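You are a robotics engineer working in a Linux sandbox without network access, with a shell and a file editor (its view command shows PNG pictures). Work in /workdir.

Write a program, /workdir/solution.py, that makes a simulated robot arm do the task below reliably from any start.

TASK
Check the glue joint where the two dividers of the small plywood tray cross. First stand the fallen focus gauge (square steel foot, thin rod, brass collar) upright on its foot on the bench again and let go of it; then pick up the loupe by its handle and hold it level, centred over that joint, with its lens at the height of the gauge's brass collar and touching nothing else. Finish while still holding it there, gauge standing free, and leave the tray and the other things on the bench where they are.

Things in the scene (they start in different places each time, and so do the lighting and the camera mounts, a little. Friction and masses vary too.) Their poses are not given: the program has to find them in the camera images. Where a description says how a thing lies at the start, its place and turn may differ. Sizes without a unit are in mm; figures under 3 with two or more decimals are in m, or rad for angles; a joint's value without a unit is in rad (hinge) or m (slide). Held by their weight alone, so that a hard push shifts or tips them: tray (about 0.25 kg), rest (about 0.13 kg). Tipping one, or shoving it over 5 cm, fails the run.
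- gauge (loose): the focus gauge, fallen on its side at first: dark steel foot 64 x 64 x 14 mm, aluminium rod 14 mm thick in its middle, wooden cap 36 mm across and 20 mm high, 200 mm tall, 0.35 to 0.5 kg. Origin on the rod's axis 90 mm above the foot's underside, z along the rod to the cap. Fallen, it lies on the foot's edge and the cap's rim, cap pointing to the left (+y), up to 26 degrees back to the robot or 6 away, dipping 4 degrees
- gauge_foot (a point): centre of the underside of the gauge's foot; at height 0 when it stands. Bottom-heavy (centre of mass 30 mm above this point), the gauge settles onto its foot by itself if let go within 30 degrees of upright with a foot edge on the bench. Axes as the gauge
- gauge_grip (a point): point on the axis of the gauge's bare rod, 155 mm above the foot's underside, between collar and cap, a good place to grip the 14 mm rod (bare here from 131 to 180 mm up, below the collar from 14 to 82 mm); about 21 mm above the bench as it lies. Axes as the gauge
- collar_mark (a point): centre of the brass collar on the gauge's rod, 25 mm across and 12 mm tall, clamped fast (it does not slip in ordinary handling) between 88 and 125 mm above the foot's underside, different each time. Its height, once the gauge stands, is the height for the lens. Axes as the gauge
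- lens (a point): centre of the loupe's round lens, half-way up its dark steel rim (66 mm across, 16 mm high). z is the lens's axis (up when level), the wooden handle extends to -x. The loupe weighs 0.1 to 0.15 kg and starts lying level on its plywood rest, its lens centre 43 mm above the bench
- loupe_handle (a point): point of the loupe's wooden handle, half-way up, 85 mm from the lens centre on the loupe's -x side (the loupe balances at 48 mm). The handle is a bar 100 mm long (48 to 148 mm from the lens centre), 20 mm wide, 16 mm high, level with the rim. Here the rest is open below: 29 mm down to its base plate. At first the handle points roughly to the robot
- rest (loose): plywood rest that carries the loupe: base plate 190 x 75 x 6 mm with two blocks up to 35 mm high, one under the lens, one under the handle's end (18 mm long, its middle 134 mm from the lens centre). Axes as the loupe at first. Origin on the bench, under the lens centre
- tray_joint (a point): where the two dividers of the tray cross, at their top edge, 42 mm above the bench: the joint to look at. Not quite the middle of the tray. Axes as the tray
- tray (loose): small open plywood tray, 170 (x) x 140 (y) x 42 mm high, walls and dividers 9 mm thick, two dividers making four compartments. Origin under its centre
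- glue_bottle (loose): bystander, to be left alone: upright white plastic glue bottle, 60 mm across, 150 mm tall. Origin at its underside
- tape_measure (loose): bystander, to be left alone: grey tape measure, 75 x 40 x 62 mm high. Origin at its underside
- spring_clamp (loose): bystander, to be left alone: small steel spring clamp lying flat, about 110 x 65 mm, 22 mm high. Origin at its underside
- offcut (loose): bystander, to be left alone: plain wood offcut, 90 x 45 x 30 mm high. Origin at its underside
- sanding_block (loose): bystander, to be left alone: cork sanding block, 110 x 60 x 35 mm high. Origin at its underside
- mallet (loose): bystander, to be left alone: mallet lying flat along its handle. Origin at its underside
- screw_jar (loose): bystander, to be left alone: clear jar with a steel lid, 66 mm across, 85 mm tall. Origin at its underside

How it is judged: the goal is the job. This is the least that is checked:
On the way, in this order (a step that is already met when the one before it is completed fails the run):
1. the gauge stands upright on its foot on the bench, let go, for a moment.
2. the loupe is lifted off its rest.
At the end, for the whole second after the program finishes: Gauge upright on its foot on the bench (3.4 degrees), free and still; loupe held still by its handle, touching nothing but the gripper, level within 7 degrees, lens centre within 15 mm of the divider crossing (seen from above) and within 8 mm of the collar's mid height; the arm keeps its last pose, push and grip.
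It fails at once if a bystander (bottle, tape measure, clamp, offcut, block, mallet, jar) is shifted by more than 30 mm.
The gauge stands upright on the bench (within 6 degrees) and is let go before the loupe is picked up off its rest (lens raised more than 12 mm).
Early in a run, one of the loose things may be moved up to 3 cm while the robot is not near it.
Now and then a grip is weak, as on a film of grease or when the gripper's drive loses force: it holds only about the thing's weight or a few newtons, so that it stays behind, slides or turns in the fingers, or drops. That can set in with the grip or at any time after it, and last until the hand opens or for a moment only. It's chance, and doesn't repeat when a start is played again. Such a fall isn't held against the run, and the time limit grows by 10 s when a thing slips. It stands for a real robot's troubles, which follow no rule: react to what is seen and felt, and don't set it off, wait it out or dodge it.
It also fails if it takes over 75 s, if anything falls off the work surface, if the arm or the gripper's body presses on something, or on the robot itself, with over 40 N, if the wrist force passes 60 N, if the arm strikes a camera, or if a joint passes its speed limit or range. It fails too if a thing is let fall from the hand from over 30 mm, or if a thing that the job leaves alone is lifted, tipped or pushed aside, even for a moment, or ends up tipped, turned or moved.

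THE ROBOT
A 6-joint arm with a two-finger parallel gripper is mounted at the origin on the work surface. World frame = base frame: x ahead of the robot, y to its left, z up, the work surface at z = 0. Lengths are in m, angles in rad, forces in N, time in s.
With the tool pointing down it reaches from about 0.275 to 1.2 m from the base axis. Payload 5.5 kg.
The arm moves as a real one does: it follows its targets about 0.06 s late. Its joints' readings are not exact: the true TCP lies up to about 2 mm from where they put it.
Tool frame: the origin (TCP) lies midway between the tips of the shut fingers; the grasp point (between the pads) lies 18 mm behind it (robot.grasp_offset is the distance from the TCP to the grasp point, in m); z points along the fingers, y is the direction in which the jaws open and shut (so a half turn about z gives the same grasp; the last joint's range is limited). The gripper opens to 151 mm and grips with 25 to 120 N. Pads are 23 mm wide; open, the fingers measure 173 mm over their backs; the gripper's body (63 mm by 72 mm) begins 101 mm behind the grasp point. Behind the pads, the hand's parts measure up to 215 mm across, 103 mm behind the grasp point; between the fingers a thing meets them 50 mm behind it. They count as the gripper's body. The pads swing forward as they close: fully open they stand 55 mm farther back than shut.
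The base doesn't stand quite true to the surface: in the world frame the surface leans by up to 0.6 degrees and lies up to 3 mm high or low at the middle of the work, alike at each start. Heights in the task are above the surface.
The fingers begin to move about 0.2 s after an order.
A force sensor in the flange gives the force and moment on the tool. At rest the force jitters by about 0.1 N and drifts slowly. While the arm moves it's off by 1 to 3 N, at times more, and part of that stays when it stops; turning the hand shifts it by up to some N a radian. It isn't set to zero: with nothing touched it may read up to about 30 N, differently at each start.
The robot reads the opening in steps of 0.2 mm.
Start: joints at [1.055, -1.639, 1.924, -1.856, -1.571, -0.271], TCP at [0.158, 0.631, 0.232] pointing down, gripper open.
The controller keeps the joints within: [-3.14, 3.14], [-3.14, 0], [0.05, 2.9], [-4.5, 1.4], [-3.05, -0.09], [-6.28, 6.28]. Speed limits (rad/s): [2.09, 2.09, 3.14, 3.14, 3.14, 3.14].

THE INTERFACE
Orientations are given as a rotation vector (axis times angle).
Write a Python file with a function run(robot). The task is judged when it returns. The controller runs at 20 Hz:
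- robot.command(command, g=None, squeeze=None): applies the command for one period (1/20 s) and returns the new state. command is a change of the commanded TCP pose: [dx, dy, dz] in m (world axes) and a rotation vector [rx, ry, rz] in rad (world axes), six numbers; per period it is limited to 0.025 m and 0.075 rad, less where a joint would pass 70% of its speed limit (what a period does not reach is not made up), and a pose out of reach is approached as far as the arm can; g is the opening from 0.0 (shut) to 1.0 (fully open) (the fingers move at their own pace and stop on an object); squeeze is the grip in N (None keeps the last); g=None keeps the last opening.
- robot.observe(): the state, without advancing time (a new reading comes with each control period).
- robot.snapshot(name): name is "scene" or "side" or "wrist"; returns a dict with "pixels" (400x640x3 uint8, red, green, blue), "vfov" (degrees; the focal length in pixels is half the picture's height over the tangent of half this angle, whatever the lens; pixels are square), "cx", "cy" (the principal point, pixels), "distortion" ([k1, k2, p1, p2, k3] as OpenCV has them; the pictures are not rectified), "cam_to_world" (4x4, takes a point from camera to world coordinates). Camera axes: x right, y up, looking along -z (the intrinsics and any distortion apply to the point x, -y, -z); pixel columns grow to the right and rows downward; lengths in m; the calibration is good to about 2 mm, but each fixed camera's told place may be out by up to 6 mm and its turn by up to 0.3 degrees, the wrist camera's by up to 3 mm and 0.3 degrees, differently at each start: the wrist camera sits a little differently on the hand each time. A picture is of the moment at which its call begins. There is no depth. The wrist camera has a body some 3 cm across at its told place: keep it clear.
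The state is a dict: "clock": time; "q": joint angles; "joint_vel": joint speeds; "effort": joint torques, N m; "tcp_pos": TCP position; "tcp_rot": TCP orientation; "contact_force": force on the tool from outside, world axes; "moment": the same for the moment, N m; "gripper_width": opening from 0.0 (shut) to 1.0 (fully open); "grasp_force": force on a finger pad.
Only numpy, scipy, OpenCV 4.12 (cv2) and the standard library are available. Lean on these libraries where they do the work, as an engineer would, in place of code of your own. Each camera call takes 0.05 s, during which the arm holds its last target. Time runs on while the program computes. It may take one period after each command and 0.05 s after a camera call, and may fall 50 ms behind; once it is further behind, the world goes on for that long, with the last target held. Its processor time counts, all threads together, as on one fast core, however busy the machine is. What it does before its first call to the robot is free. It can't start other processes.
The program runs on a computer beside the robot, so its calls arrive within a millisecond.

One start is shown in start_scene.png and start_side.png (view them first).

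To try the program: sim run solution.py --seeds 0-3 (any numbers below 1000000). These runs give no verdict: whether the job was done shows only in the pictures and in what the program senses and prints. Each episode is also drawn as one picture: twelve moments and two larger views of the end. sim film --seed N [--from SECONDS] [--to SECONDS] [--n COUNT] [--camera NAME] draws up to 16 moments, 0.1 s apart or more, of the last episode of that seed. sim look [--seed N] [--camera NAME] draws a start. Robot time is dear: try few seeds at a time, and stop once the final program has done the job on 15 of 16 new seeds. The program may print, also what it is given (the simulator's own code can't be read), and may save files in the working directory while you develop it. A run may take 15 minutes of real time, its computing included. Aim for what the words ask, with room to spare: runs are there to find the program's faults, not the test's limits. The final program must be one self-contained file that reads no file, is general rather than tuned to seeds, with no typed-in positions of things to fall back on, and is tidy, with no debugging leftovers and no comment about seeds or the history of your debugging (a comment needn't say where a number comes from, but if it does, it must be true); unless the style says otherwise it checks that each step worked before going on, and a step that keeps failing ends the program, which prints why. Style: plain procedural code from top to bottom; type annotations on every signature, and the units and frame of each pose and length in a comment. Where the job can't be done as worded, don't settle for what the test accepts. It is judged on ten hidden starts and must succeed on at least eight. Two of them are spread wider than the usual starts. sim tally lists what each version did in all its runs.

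View /workdir/start_scene.png

View /workdir/start_side.png

```bash
cd /workdir; ls -la; sim --help; sim run --help; sim look --help; sim film --help; nproc; python3 -c "import cv2,scipy,numpy;print(cv2.__version__,scipy.__version__,numpy.__version__)"
```

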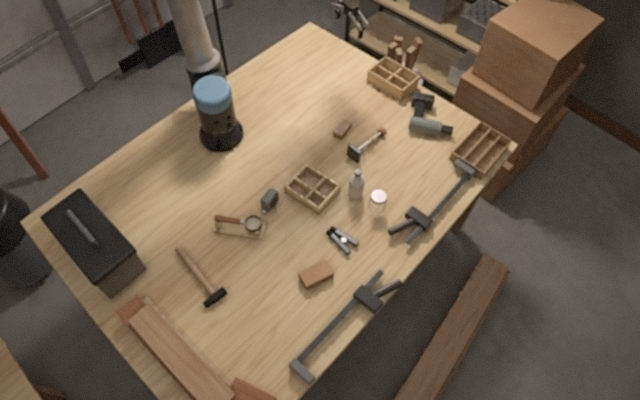

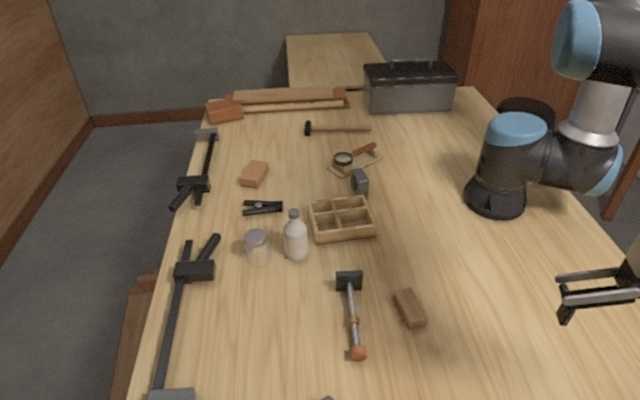

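```text
total 700
drwxr-xr-x  3 agent agent   4096 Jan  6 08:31 .
drwxr-xr-x 23 root  root    4096 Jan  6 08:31 ..
drwxr-xr-x  2 agent agent   4096 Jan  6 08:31 pics
-rw-r--r--  1 agent agent 362922 Jan  1  1970 start_scene.png
-rw-r--r--  1 agent agent 336454 Jan  1  1970 start_side.png
usage: sim [-h] {run,look,film,tally} ...

positional arguments:
  {run,look,film,tally}

options:
  -h, --help            show this help message and exit
usage: sim run [-h] [--seeds SEEDS] [--film] program

positional arguments:
  program

options:
  -h, --help     show this help message and exit
  --seeds SEEDS
  --film
usage: sim look [-h] [--seed SEED] [--camera CAMERA]

options:
  -h, --help       show this help message and exit
  --seed SEED
  --camera CAMERA
usage: sim film [-h] [--seed SEED] [--from START] [--to STOP] [--n N]
                [--camera CAMERA]

options:
  -h, --help       show this help message and exit
  --seed SEED
  --from START
  --to STOP
  --n N
  --camera CAMERA
4
4.12.0 1.16.1 2.3.5
```

```bash
cd /workdir; for s in 1 2 3 4 5 6; do sim look --seed $s --camera scene; done; sim look --seed 1 --camera wrist; ls pics; sim tally
```

```text
picture: /workdir/pics/look_1.png
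picture: /workdir/pics/look_2.png
picture: /workdir/pics/look_3.png
picture: /workdir/pics/look_4.png
picture: /workdir/pics/look_5.png
picture: /workdir/pics/look_6.png
picture: /workdir/pics/look_7.png
look_1.png
look_2.png
look_3.png
look_4.png
look_5.png
look_6.png
look_7.png
no runs yet
```

```bash
cd /workdir; python3 -c "
import cv2,numpy as np
im=[cv2.imread(f'pics/look_{i}.png') for i in range(1,8)]
print([i.shape for i in im])
cv2.imwrite('m.png',np.vstack([np.hstack(im[i:i+2]) for i in (0,2,4)]))"
```

View /workdir/m.png

View /workdir/pics/look_7.png

```text
[(400, 640, 3), (400, 640, 3), (400, 640, 3), (400, 640, 3), (400, 640, 3), (400, 640, 3), (400, 640, 3)]
```

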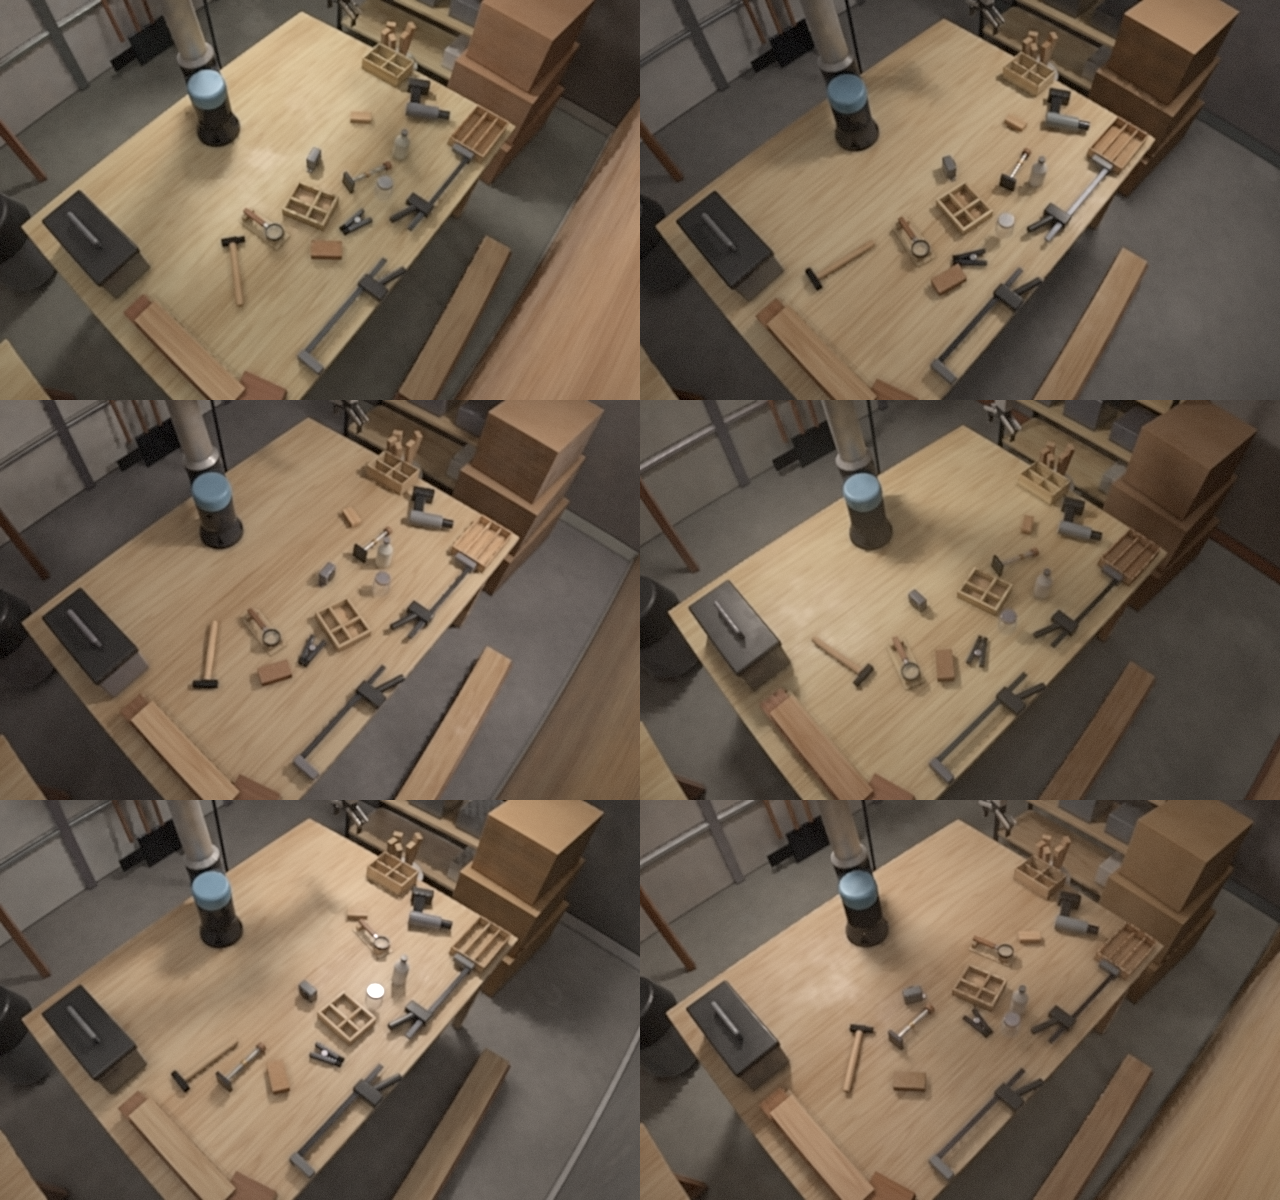

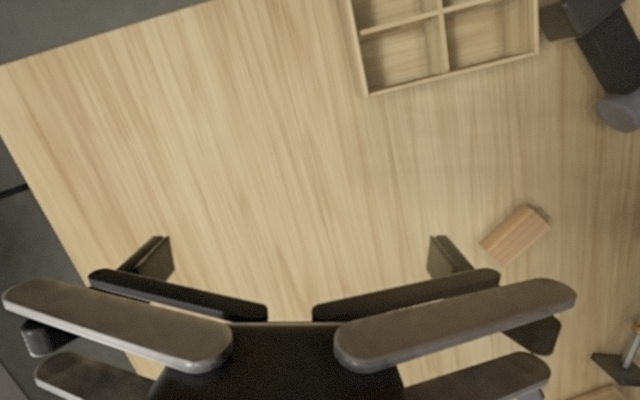

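```bash
cd /workdir; mkdir -p data; cat > probe.py <<'E'
import numpy as np, pickle, time
from scipy.spatial.transform import Rotation as R
np.set_printoptions(precision=4,suppress=True)
def run(robot):
    s=robot.observe(); print(s, robot.grasp_offset, [a for a in dir(robot) if not a.startswith('_')])
    for n in ('scene','side','wrist'):
        d=robot.snapshot(n); print(n,{k:v for k,v in d.items() if k!='pixels'})
    T=np.eye(4);T[:3,:3]=R.from_rotvec(s['tcp_rot']).as_matrix();T[:3,3]=s['tcp_pos']
    print(T); print(np.linalg.inv(T)@np.array(d['cam_to_world']))
    for i in range(30):
        s=robot.command([0]*6,g=0.0)
        print(round(s['clock'],2),s['gripper_width'],s['grasp_force'],np.array(s['tcp_pos']),np.array(s['contact_force']),np.array(s['moment']))
    import cv2
    cv2.imwrite('data/shut.png',robot.snapshot('wrist')['pixels'][:,:,::-1])
E
sim run probe.py --seeds 1
```

```text
seed 1: ran (3.13 s, 0.12 s of it while the program computed)
  peaks (forces smoothed over 0.04 s; joint_speed as a share of its limit): {'wrist_N': 0.22, 'joint_speed': 0.0}
  printed:
    {'clock': 0.0, 'q': array([ 1.055 , -1.6387,  1.9242, -1.8563, -1.5708, -0.271 ]), 'joint_vel': array([-0.0008,  0.0003, -0.0019,  0.0004,  0.0005,  0.0008]), 'effort': array([  0.147 , -40.3193, -47.1758,  -4.5561,   0.0426,   0.0332]), 'tcp_pos': array([0.1575, 0.6306, 0.232 ]), 'tcp_rot': array([-2.476 , -1.9336, -0.    ]), 'contact_force': array([  1.8531, -12.7572,  -5.6645]), 'moment': array([-0.1374,  0.0449, -0.1312]), 'grasp_force': 0.0, 'gripper_width': 0.9996684350132626} 0.018 ['MotionError', 'command', 'grasp_offset', 'observe', 'snapshot']
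    scene {'vfov': 47.2186076936366, 'cx': 315.49227805602294, 'cy': 195.41301736873962, 'distortion': array([-0.1355,  0.    ,  0.    ,  0.    ,  0.    ]), 'cam_to_world': array([[ 0.7624, -0.5453,  0.3483,  1.153 ],
           [ 0.647 ,  0.6503, -0.3981, -0.6881],
           [-0.0094,  0.5289,  0.8486,  1.4921],
           [ 0.    ,  0.    ,  0.    ,  1.    ]])}
    side {'vfov': 52.475122502359454, 'cx': 320.98245833382344, 'cy': 202.44895436507863, 'distortion': array([-0.0824,  0.    ,  0.    ,  0.    ,  0.    ]), 'cam_to_world': array([[-0.9965, -0.0551,  0.0634,  0.5986],
           [ 0.0839, -0.6088,  0.7889,  0.9043],
           [-0.0049,  0.7914,  0.6112,  0.7652],
           [ 0.    ,  0.    ,  0.    ,  1.    ]])}
    wrist {'vfov': 64.07179526312893, 'cx': 318.1923524289492, 'cy': 200.09260054213263, 'distortion': array([-0.0165,  0.    ,  0.    ,  0.    ,  0.    ]), 'cam_to_world': array([[ 0.9702,  0.2286,  0.0802,  0.1878],
           [-0.2423,  0.9125,  0.3296,  0.7181],
           [ 0.0022, -0.3392,  0.9407,  0.4557],
           [ 0.    ,  0.    ,  0.    ,  1.    ]])}
    [[ 0.2424  0.9702 -0.      0.1575]
     [ 0.9702 -0.2424  0.      0.6306]
     [ 0.     -0.     -1.      0.232 ]
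     [ 0.      0.      0.      1.    ]]
    [[ 0.0001  0.9407  0.3392  0.0921]
     [ 1.      0.0007 -0.0021  0.0081]
     [-0.0022  0.3392 -0.9407 -0.2237]
     [ 0.      0.      0.      1.    ]]
    0.26 0.9996684350132626 0.0 [0.1576 0.6306 0.232 ] [  1.6137 -12.5594  -5.7337] [-0.1504  0.0408 -0.1484]
    0.31 0.9996684350132626 0.0 [0.1576 0.6307 0.232 ] [  1.9012 -12.4853  -5.7588] [-0.1495  0.0522 -0.128 ]
    0.36 0.9996684350132626 0.0 [0.1576 0.6307 0.2321] [  2.2765 -12.7201  -5.5453] [-0.1421  0.0408 -0.1365]
    0.41 0.9996684350132626 0.0 [0.1576 0.6306 0.232 ] [  1.8501 -12.7485  -5.499 ] [-0.1529  0.0434 -0.1346]
    0.46 0.9703448275862071 0.0 [0.1575 0.6306 0.232 ] [  1.456  -12.9689  -5.9162] [-0.1357  0.0316 -0.1275]
    0.51 0.9343567639257295 0.0 [0.1575 0.6307 0.232 ] [  1.9951 -12.261   -5.2671] [-0.1456  0.0398 -0.1319]
    0.56 0.8903713527851459 0.0 [0.1576 0.6306 0.232 ] [  1.7673 -12.3978  -5.2203] [-0.1536  0.0341 -0.1293]
    0.61 0.8423872679045094 0.0 [0.1575 0.6306 0.232 ] [  1.8319 -12.5925  -6.0802] [-0.1535  0.0375 -0.1413]
    0.66 0.787738726790451 0.0 [0.1575 0.6306 0.232 ] [  2.0687 -12.749   -5.8301] [-0.1457  0.0413 -0.1254]
    0.71 0.7277586206896552 0.0 [0.1576 0.6306 0.232 ] [  1.7975 -12.633   -5.8277] [-0.1475  0.0441 -0.1395]
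    0.76 0.662446949602122 0.0 [0.1576 0.6307 0.232 ] [  1.4017 -12.4873  -5.6616] [-0.1464  0.0438 -0.1409]
    0.81 0.5944694960212202 0.0 [0.1576 0.6306 0.232 ] [  1.9204 -12.6492  -5.6032] [-0.142   0.0374 -0.1304]
    0.86 0.5344893899204245 0.0 [0.1576 0.6306 0.232 ] [  1.7106 -12.6627  -5.8535] [-0.1361  0.0488 -0.1363]
    0.91 0.4811737400530504 0.0 [0.1576 0.6306 0.232 ] [  2.0068 -12.4793  -6.0683] [-0.1301  0.0351 -0.1376]
    0.96 0.4278580901856765 0.0 [0.1575 0.6306 0.232 ] [  1.8017 -12.3046  -5.6689] [-0.1327  0.0403 -0.1269]
    1.01 0.3745424403183024 0.0 [0.1575 0.6307 0.232 ] [  1.7762 -12.7022  -5.6876] [-0.1422  0.037  -0.1269]
    1.06 0.32122679045092845 0.0 [0.1575 0.6306 0.232 ] [  2.0198 -12.8577  -5.7443] [-0.162   0.04   -0.1313]
    1.11 0.26791114058355436 0.0 [0.1575 0.6307 0.232 ] [  1.5683 -12.3172  -5.5115] [-0.1318  0.0459 -0.1235]
    1.16 0.21592838196286473 0.0 [0.1575 0.6306 0.232 ] [  1.5075 -12.6406  -5.5073] [-0.1303  0.0303 -0.1362]
    1.21 0.16261273209549074 0.0 [0.1575 0.6306 0.232 ] [  2.0207 -12.6272  -5.9625] [-0.1361  0.0356 -0.1291]
    1.26 0.10929708222811672 0.0 [0.1576 0.6306 0.232 ] [  1.8072 -12.3426  -5.6337] [-0.1417  0.0386 -0.1255]
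    1.31 0.05598143236074271 0.0 [0.1575 0.6306 0.232 ] [  2.0727 -12.5702  -5.2973] [-0.1288  0.0373 -0.1352]
    1.36 0.006664456233421752 0.0 [0.1576 0.6307 0.232 ] [  1.753  -12.6307  -5.8292] [-0.1492  0.0335 -0.1387]
    1.41 0.0 0.0 [0.1575 0.6306 0.232 ] [  1.8172 -12.5406  -5.579 ] [-0.1516  0.0408 -0.1212]
    1.46 0.0 0.0 [0.1576 0.6306 0.232 ] [  1.9935 -12.3821  -5.4032] [-0.1392  0.0296 -0.125 ]
    1.51 0.0 0.0 [0.1575 0.6306 0.232 ] [  1.8085 -12.5561  -5.1856] [-0.1453  0.0331 -0.1356]
    1.56 -0.0 0.0 [0.1575 0.6306 0.232 ] [  1.42   -12.7979  -5.3999] [-0.1447  0.0296 -0.1341]
    1.61 -0.0 0.0 [0.1576 0.6306 0.232 ] [  1.7146 -12.8175  -5.7276] [-0.1449  0.0294 -0.1475]
    1.66 0.0 0.0 [0.1576 0.6306 0.232 ] [  2.1547 -12.7856  -5.873 ] [-0.1589  0.0358 -0.13  ]
    1.71 0.0 0.0 [0.1576 0.6306 0.232 ] [  1.8921 -12.6145  -5.6717] [-0.1412  0.039  -0.1346]
seed 1 drawn, picture: /workdir/pics/film_1_1.png
1 run
```

View /workdir/pics/film_1_1.png

View /workdir/data/shut.png

```bash
cd /workdir; cat > fk.py <<'E'
import numpy as np
np.set_printoptions(precision=4,suppress=True)
def fk(q,d,a):
    al=[np.pi/2,0,0,np.pi/2,-np.pi/2,0];T=np.diag([-1.,-1,1,1]);out=[]
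    for i in range(6):
        c,s,ca,sa=np.cos(q[i]),np.sin(q[i]),np.cos(al[i]),np.sin(al[i])
        T=T@np.array([[c,-s*ca,s*sa,a[i]*c],[s,c*ca,-c*sa,a[i]*s],[0,sa,ca,d[i]],[0,0,0,1]]);out.append(T)
    return out
if __name__=='__main__':
  q=[1.055,-1.6387,1.9242,-1.8563,-1.5708,-0.271]
  print(fk(q,[.1807,0,0,.17415,.11985,.11655],[0,-.6127,-.57155,0,0,0])[-1])
  print(fk(q,[.1273,0,0,.163941,.1157,.0922],[0,-.612,-.5723,0,0,0])[-1])
E
python3 fk.py
```

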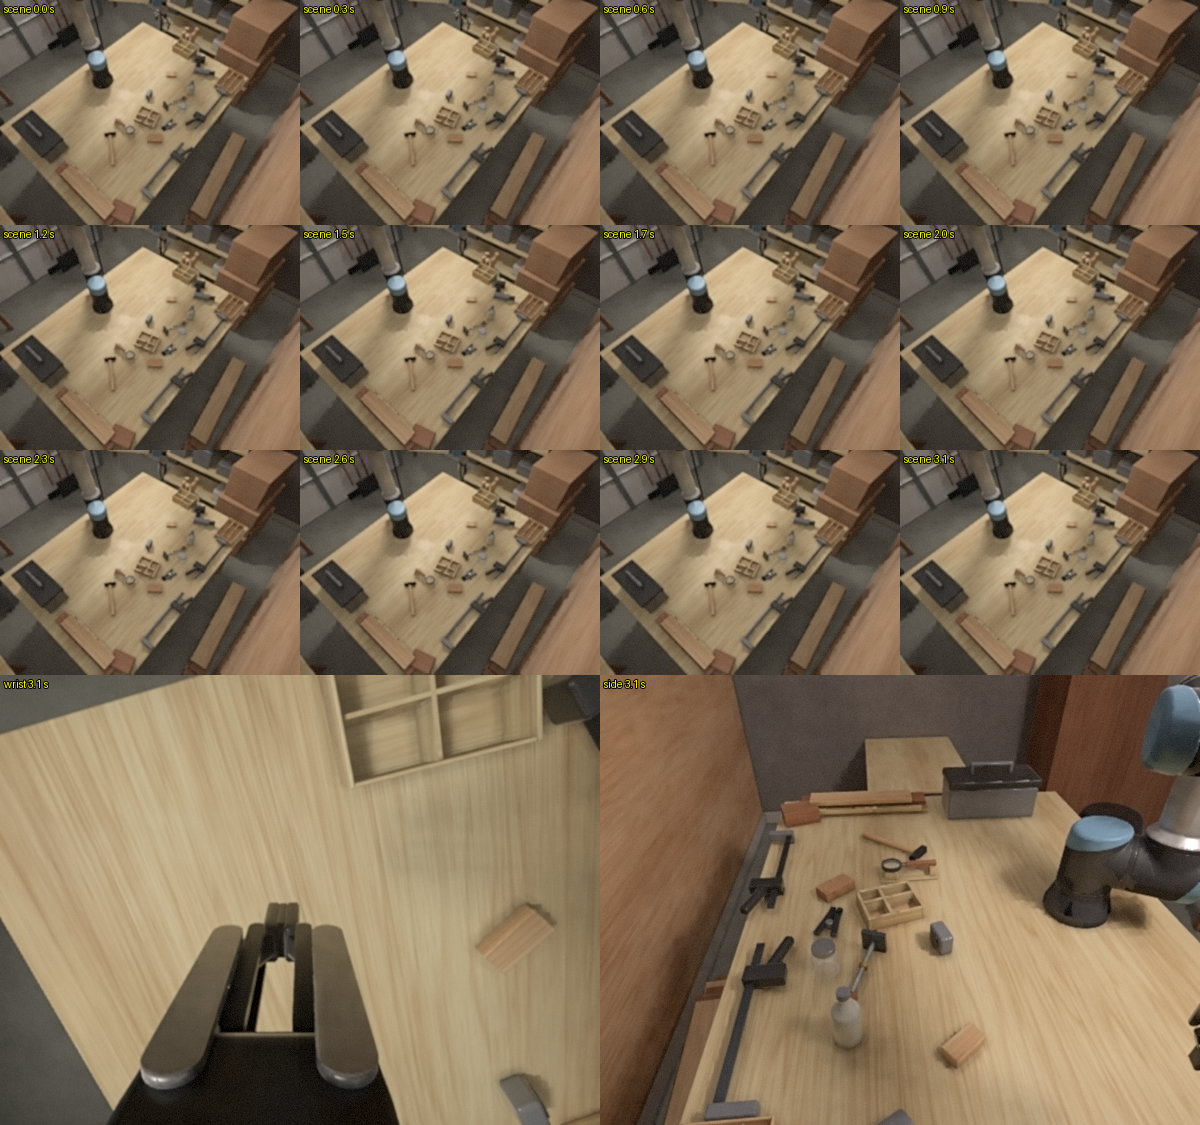

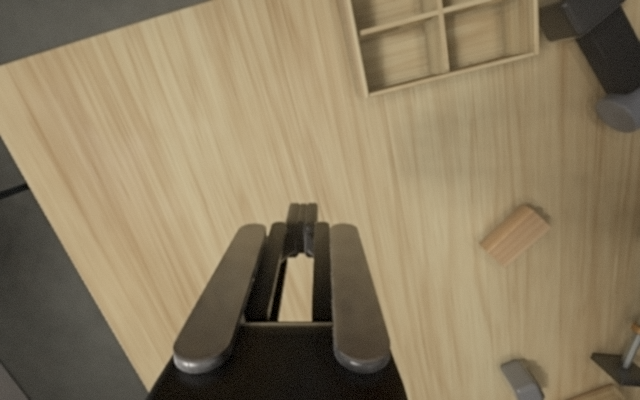

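```text
[[ 0.9702 -0.2424  0.      0.1576]
 [-0.2424 -0.9702  0.      0.6311]
 [ 0.     -0.     -1.      0.5145]
 [ 0.      0.      0.      1.    ]]
[[ 0.9702 -0.2424  0.      0.1648]
 [-0.2424 -0.9702  0.      0.6231]
 [ 0.     -0.     -1.      0.4845]
 [ 0.      0.      0.      1.    ]]
```

```bash
cd /workdir; cat > grab.py <<'E'
import numpy as np, pickle, os
def run(robot):
    out={n:[robot.snapshot(n) for _ in range(2)] for n in ('scene','side')}
    k=len([f for f in os.listdir('data') if f.startswith('st_')])
    key='%.4f'%out['scene'][0]['cam_to_world'][0][3]
    pickle.dump(out,open(f'data/st_{key}.pkl','wb')); print(key)
E
sim run grab.py --seeds 0-19 | grep -E "^seed.*ran|^    " | paste - - | awk '{print $2,$NF}' | tee map.txt; while read s k; do mv data/st_$k.pkl data/s${s%:}.pkl; done < map.txt; ls data
```

```text
0: 1.1688
1: 1.1530
2: 1.1414
3: 1.1584
4: 1.1819
5: 1.1810
6: 1.1709
7: 1.1441
8: 1.1683
9: 1.1400
10: 1.1797
11: 1.1507
12: 1.1812
13: 1.1414
14: 1.1432
15: 1.1505
16: 1.1553
17: 1.1520
18: 1.1772
19: 1.1785
s0.pkl
s1.pkl
s10.pkl
s11.pkl
s12.pkl
s14.pkl
s15.pkl
s16.pkl
s17.pkl
s18.pkl
s19.pkl
s2.pkl
s3.pkl
s4.pkl
s5.pkl
s6.pkl
s7.pkl
s8.pkl
s9.pkl
shut.png
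mv: cannot stat 'data/st_1.1414.pkl': No such file or directory
```

```bash
cd /workdir; mv data/s2.pkl data/s13.pkl; cat > v.py <<'E'
import numpy as np,cv2,pickle,glob
def proj(c,P):
    T=np.array(c['cam_to_world']);p=(P-T[:3,3])@T[:3,:3]
    x=p[...,0]/-p[...,2];y=p[...,1]/p[...,2];r=x*x+y*y;k=1+c['distortion'][0]*r
    f=200/np.tan(np.radians(c['vfov'])/2)
    return np.stack([c['cx']+f*x*k,c['cy']+f*y*k],-1)
def ortho(c,z=0.02,res=.0025):
    X,Y=np.meshgrid(np.arange(.25,1.1,res),np.arange(.8,-.75,-res))
    uv=proj(c,np.stack([X,Y,X*0+z],-1)).astype(np.float32)
    return cv2.remap(c['pixels'],uv[...,0],uv[...,1],cv2.INTER_CUBIC)[:,:,::-1].copy()
if __name__=='__main__':
  for nm in ('scene','side'):
    ims=[]
    for s in range(20):
        if s==2: continue
        d=pickle.load(open(f'data/s{s}.pkl','rb'));o=ortho(d[nm][0],res=.003);cv2.putText(o,str(s),(5,20),0,.7,(0,0,255),2)
        for x in np.arange(.3,1.1,.1): cv2.line(o,(int((x-.25)/.003),o.shape[0]-8),(int((x-.25)/.003),o.shape[0]),(0,255,0))
        for y in np.arange(-.7,.8,.1): cv2.line(o,(0,int((.8-y)/.003)),(16 if abs(y)<.01 else 8,int((.8-y)/.003)),(0,255,0))
        ims.append(o)
    ims+= [ims[0]*0]*2
    cv2.imwrite(nm+'.png',np.vstack([np.hstack(ims[i:i+7]) for i in (0,7,14)]))
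E
python3 v.py
```

View /workdir/scene.png

View /workdir/side.png

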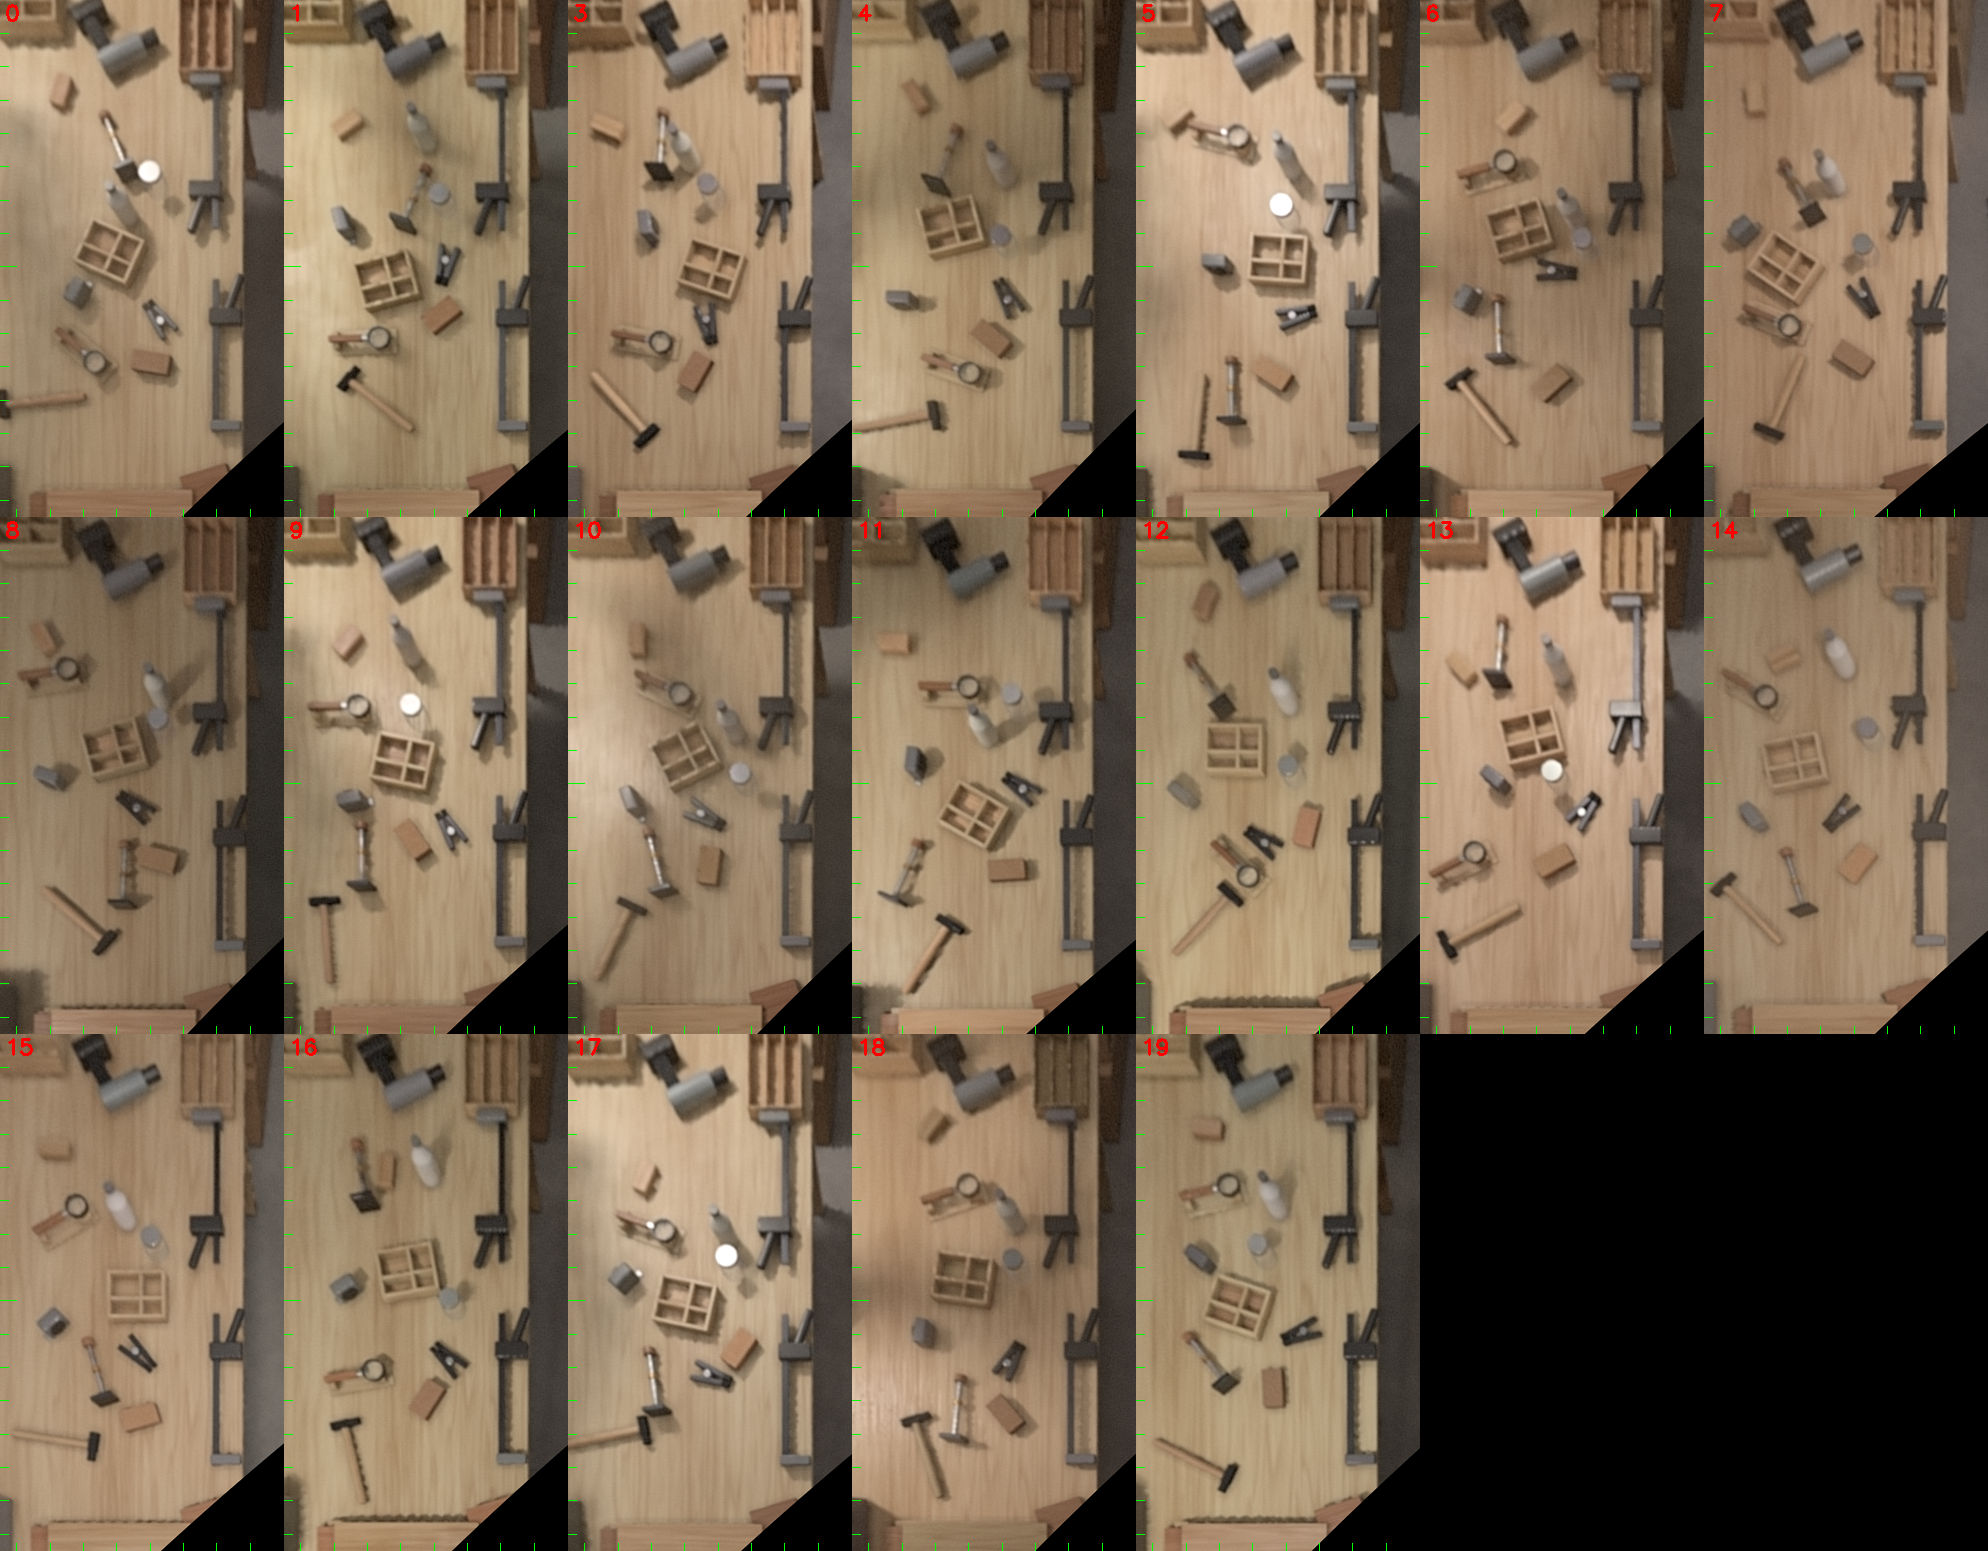

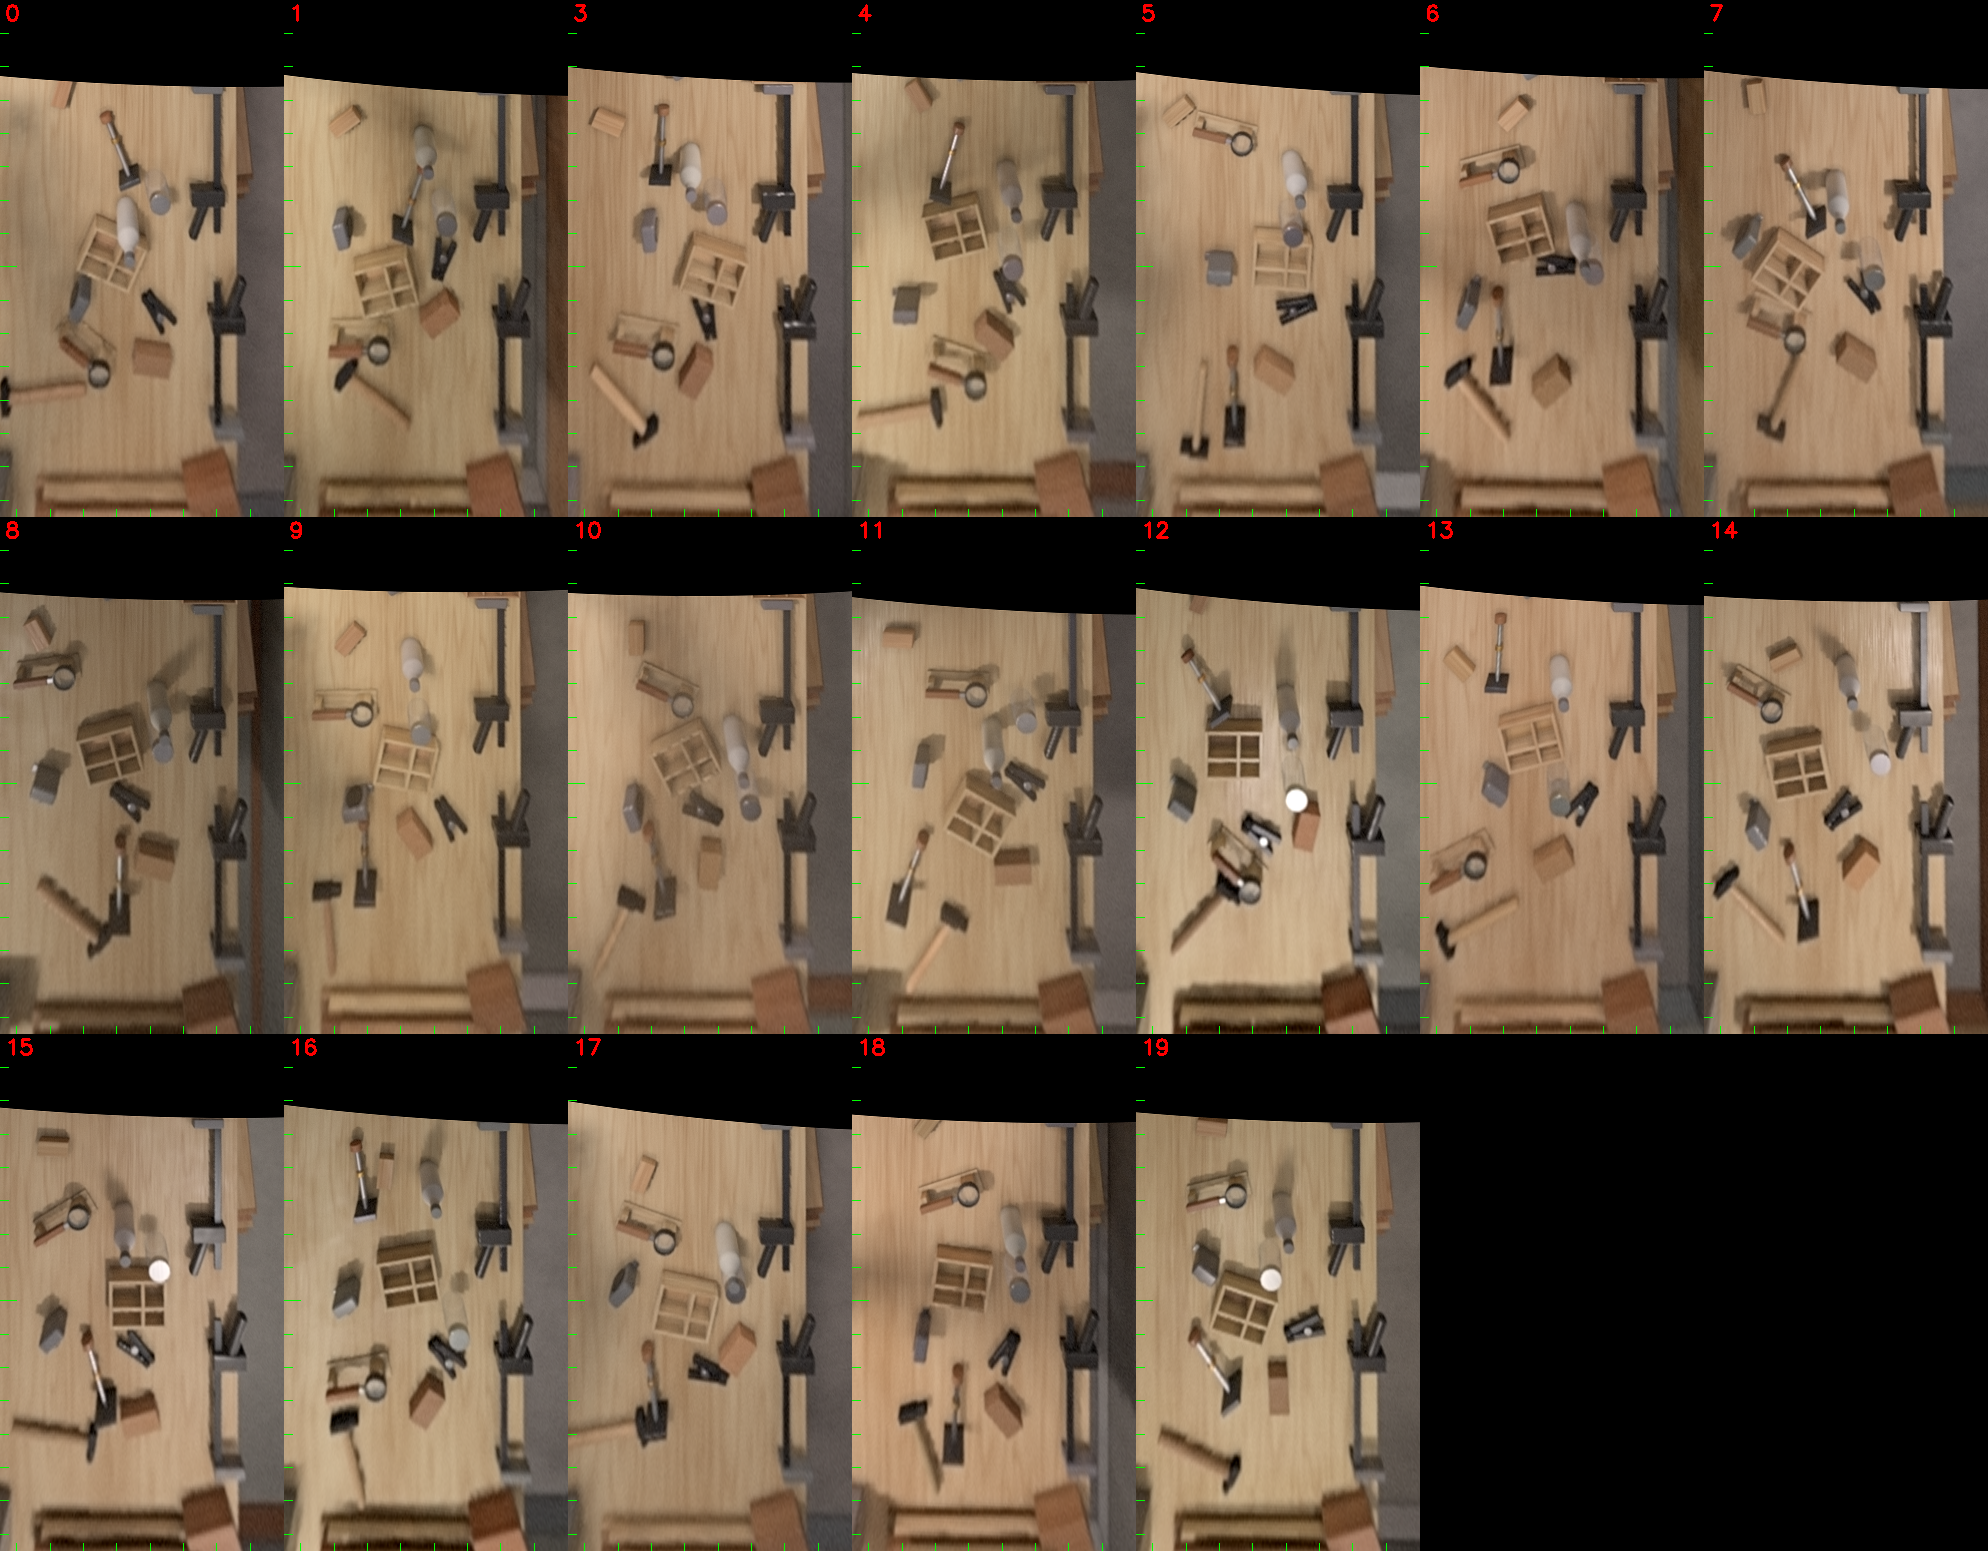

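```bash
cd /workdir; cat > vis.py <<'E'
import numpy as np, cv2
from typing import NamedTuple
from scipy.spatial.transform import Rotation
class View(NamedTuple):
    P: np.ndarray
    eye: np.ndarray
    rgb: np.ndarray
    light: np.ndarray
    warm: np.ndarray
    valid: np.ndarray
def make_view(shot, shift=np.zeros(3), hand=False):
    px=shot['pixels'];h,w=px.shape[:2]
    f=h/2/np.tan(np.radians(shot['vfov'])/2)
    K=np.array([[f,0,shot['cx']],[0,f,shot['cy']],[0,0,1]])
    rgb=cv2.undistort(px,K,np.asarray(shot['distortion'],float))
    T=np.array(shot['cam_to_world'])@np.diag([1.,-1,-1,1]);T[:3,3]+=T[:3,:3]@shift
    P=K@np.linalg.inv(T)[:3]
    lg=np.log(rgb.astype(np.float32)+8)
    light=lg.mean(2);warm=lg[...,0]-lg[...,2]
    valid=np.ones((h,w),np.float32)
    return View(P,T[:3,3],rgb,light,warm,valid)
CELL=.004
X0,X1,Y0,Y1=.2,1.0,-.7,.7
NX,NY=round((X1-X0)/CELL),round((Y1-Y0)/CELL)
def plan(v,img,z,fill=0):
    H=v.P@np.array([[CELL,0,X0],[0,CELL,Y0],[0,0,z],[0,0,1]])
    return cv2.warpPerspective(img,H,(NX,NY),flags=cv2.INTER_LINEAR|cv2.WARP_INVERSE_MAP,borderValue=fill)
def cues(v):
    m=plan(v,v.valid,0)>.99
    bench=np.median(plan(v,v.warm,0)[m])
    warm=cv2.GaussianBlur(v.warm,(0,0),.7)/bench
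    small=cv2.resize(v.rgb,None,fx=.25,fy=.25,interpolation=cv2.INTER_AREA)
    bg=np.log(cv2.resize(cv2.medianBlur(small,15),v.rgb.shape[1::-1]).astype(np.float32)+8).mean(2)
    return warm, v.light-bg
E
cat > t1.py <<'E'
from vis import *
import pickle
rows=[]
for s in (0,10,14,17):
    d=pickle.load(open(f'data/s{s}.pkl','rb'));r=[]
    for n in ('scene','side'):
        v=make_view(d[n][0]);w,l=cues(v)
        r+=[plan(v,w,.02)*128,plan(v,l,.02)*128+160]
    rows.append(np.hstack(r)[::-1])
cv2.imwrite('m.png',cv2.resize(np.clip(np.vstack([np.hstack(rows[:2]),np.hstack(rows[2:])]),0,255).astype(np.uint8),None,fx=1.25,fy=1.25))
E
python3 t1.py
```

View /workdir/m.png

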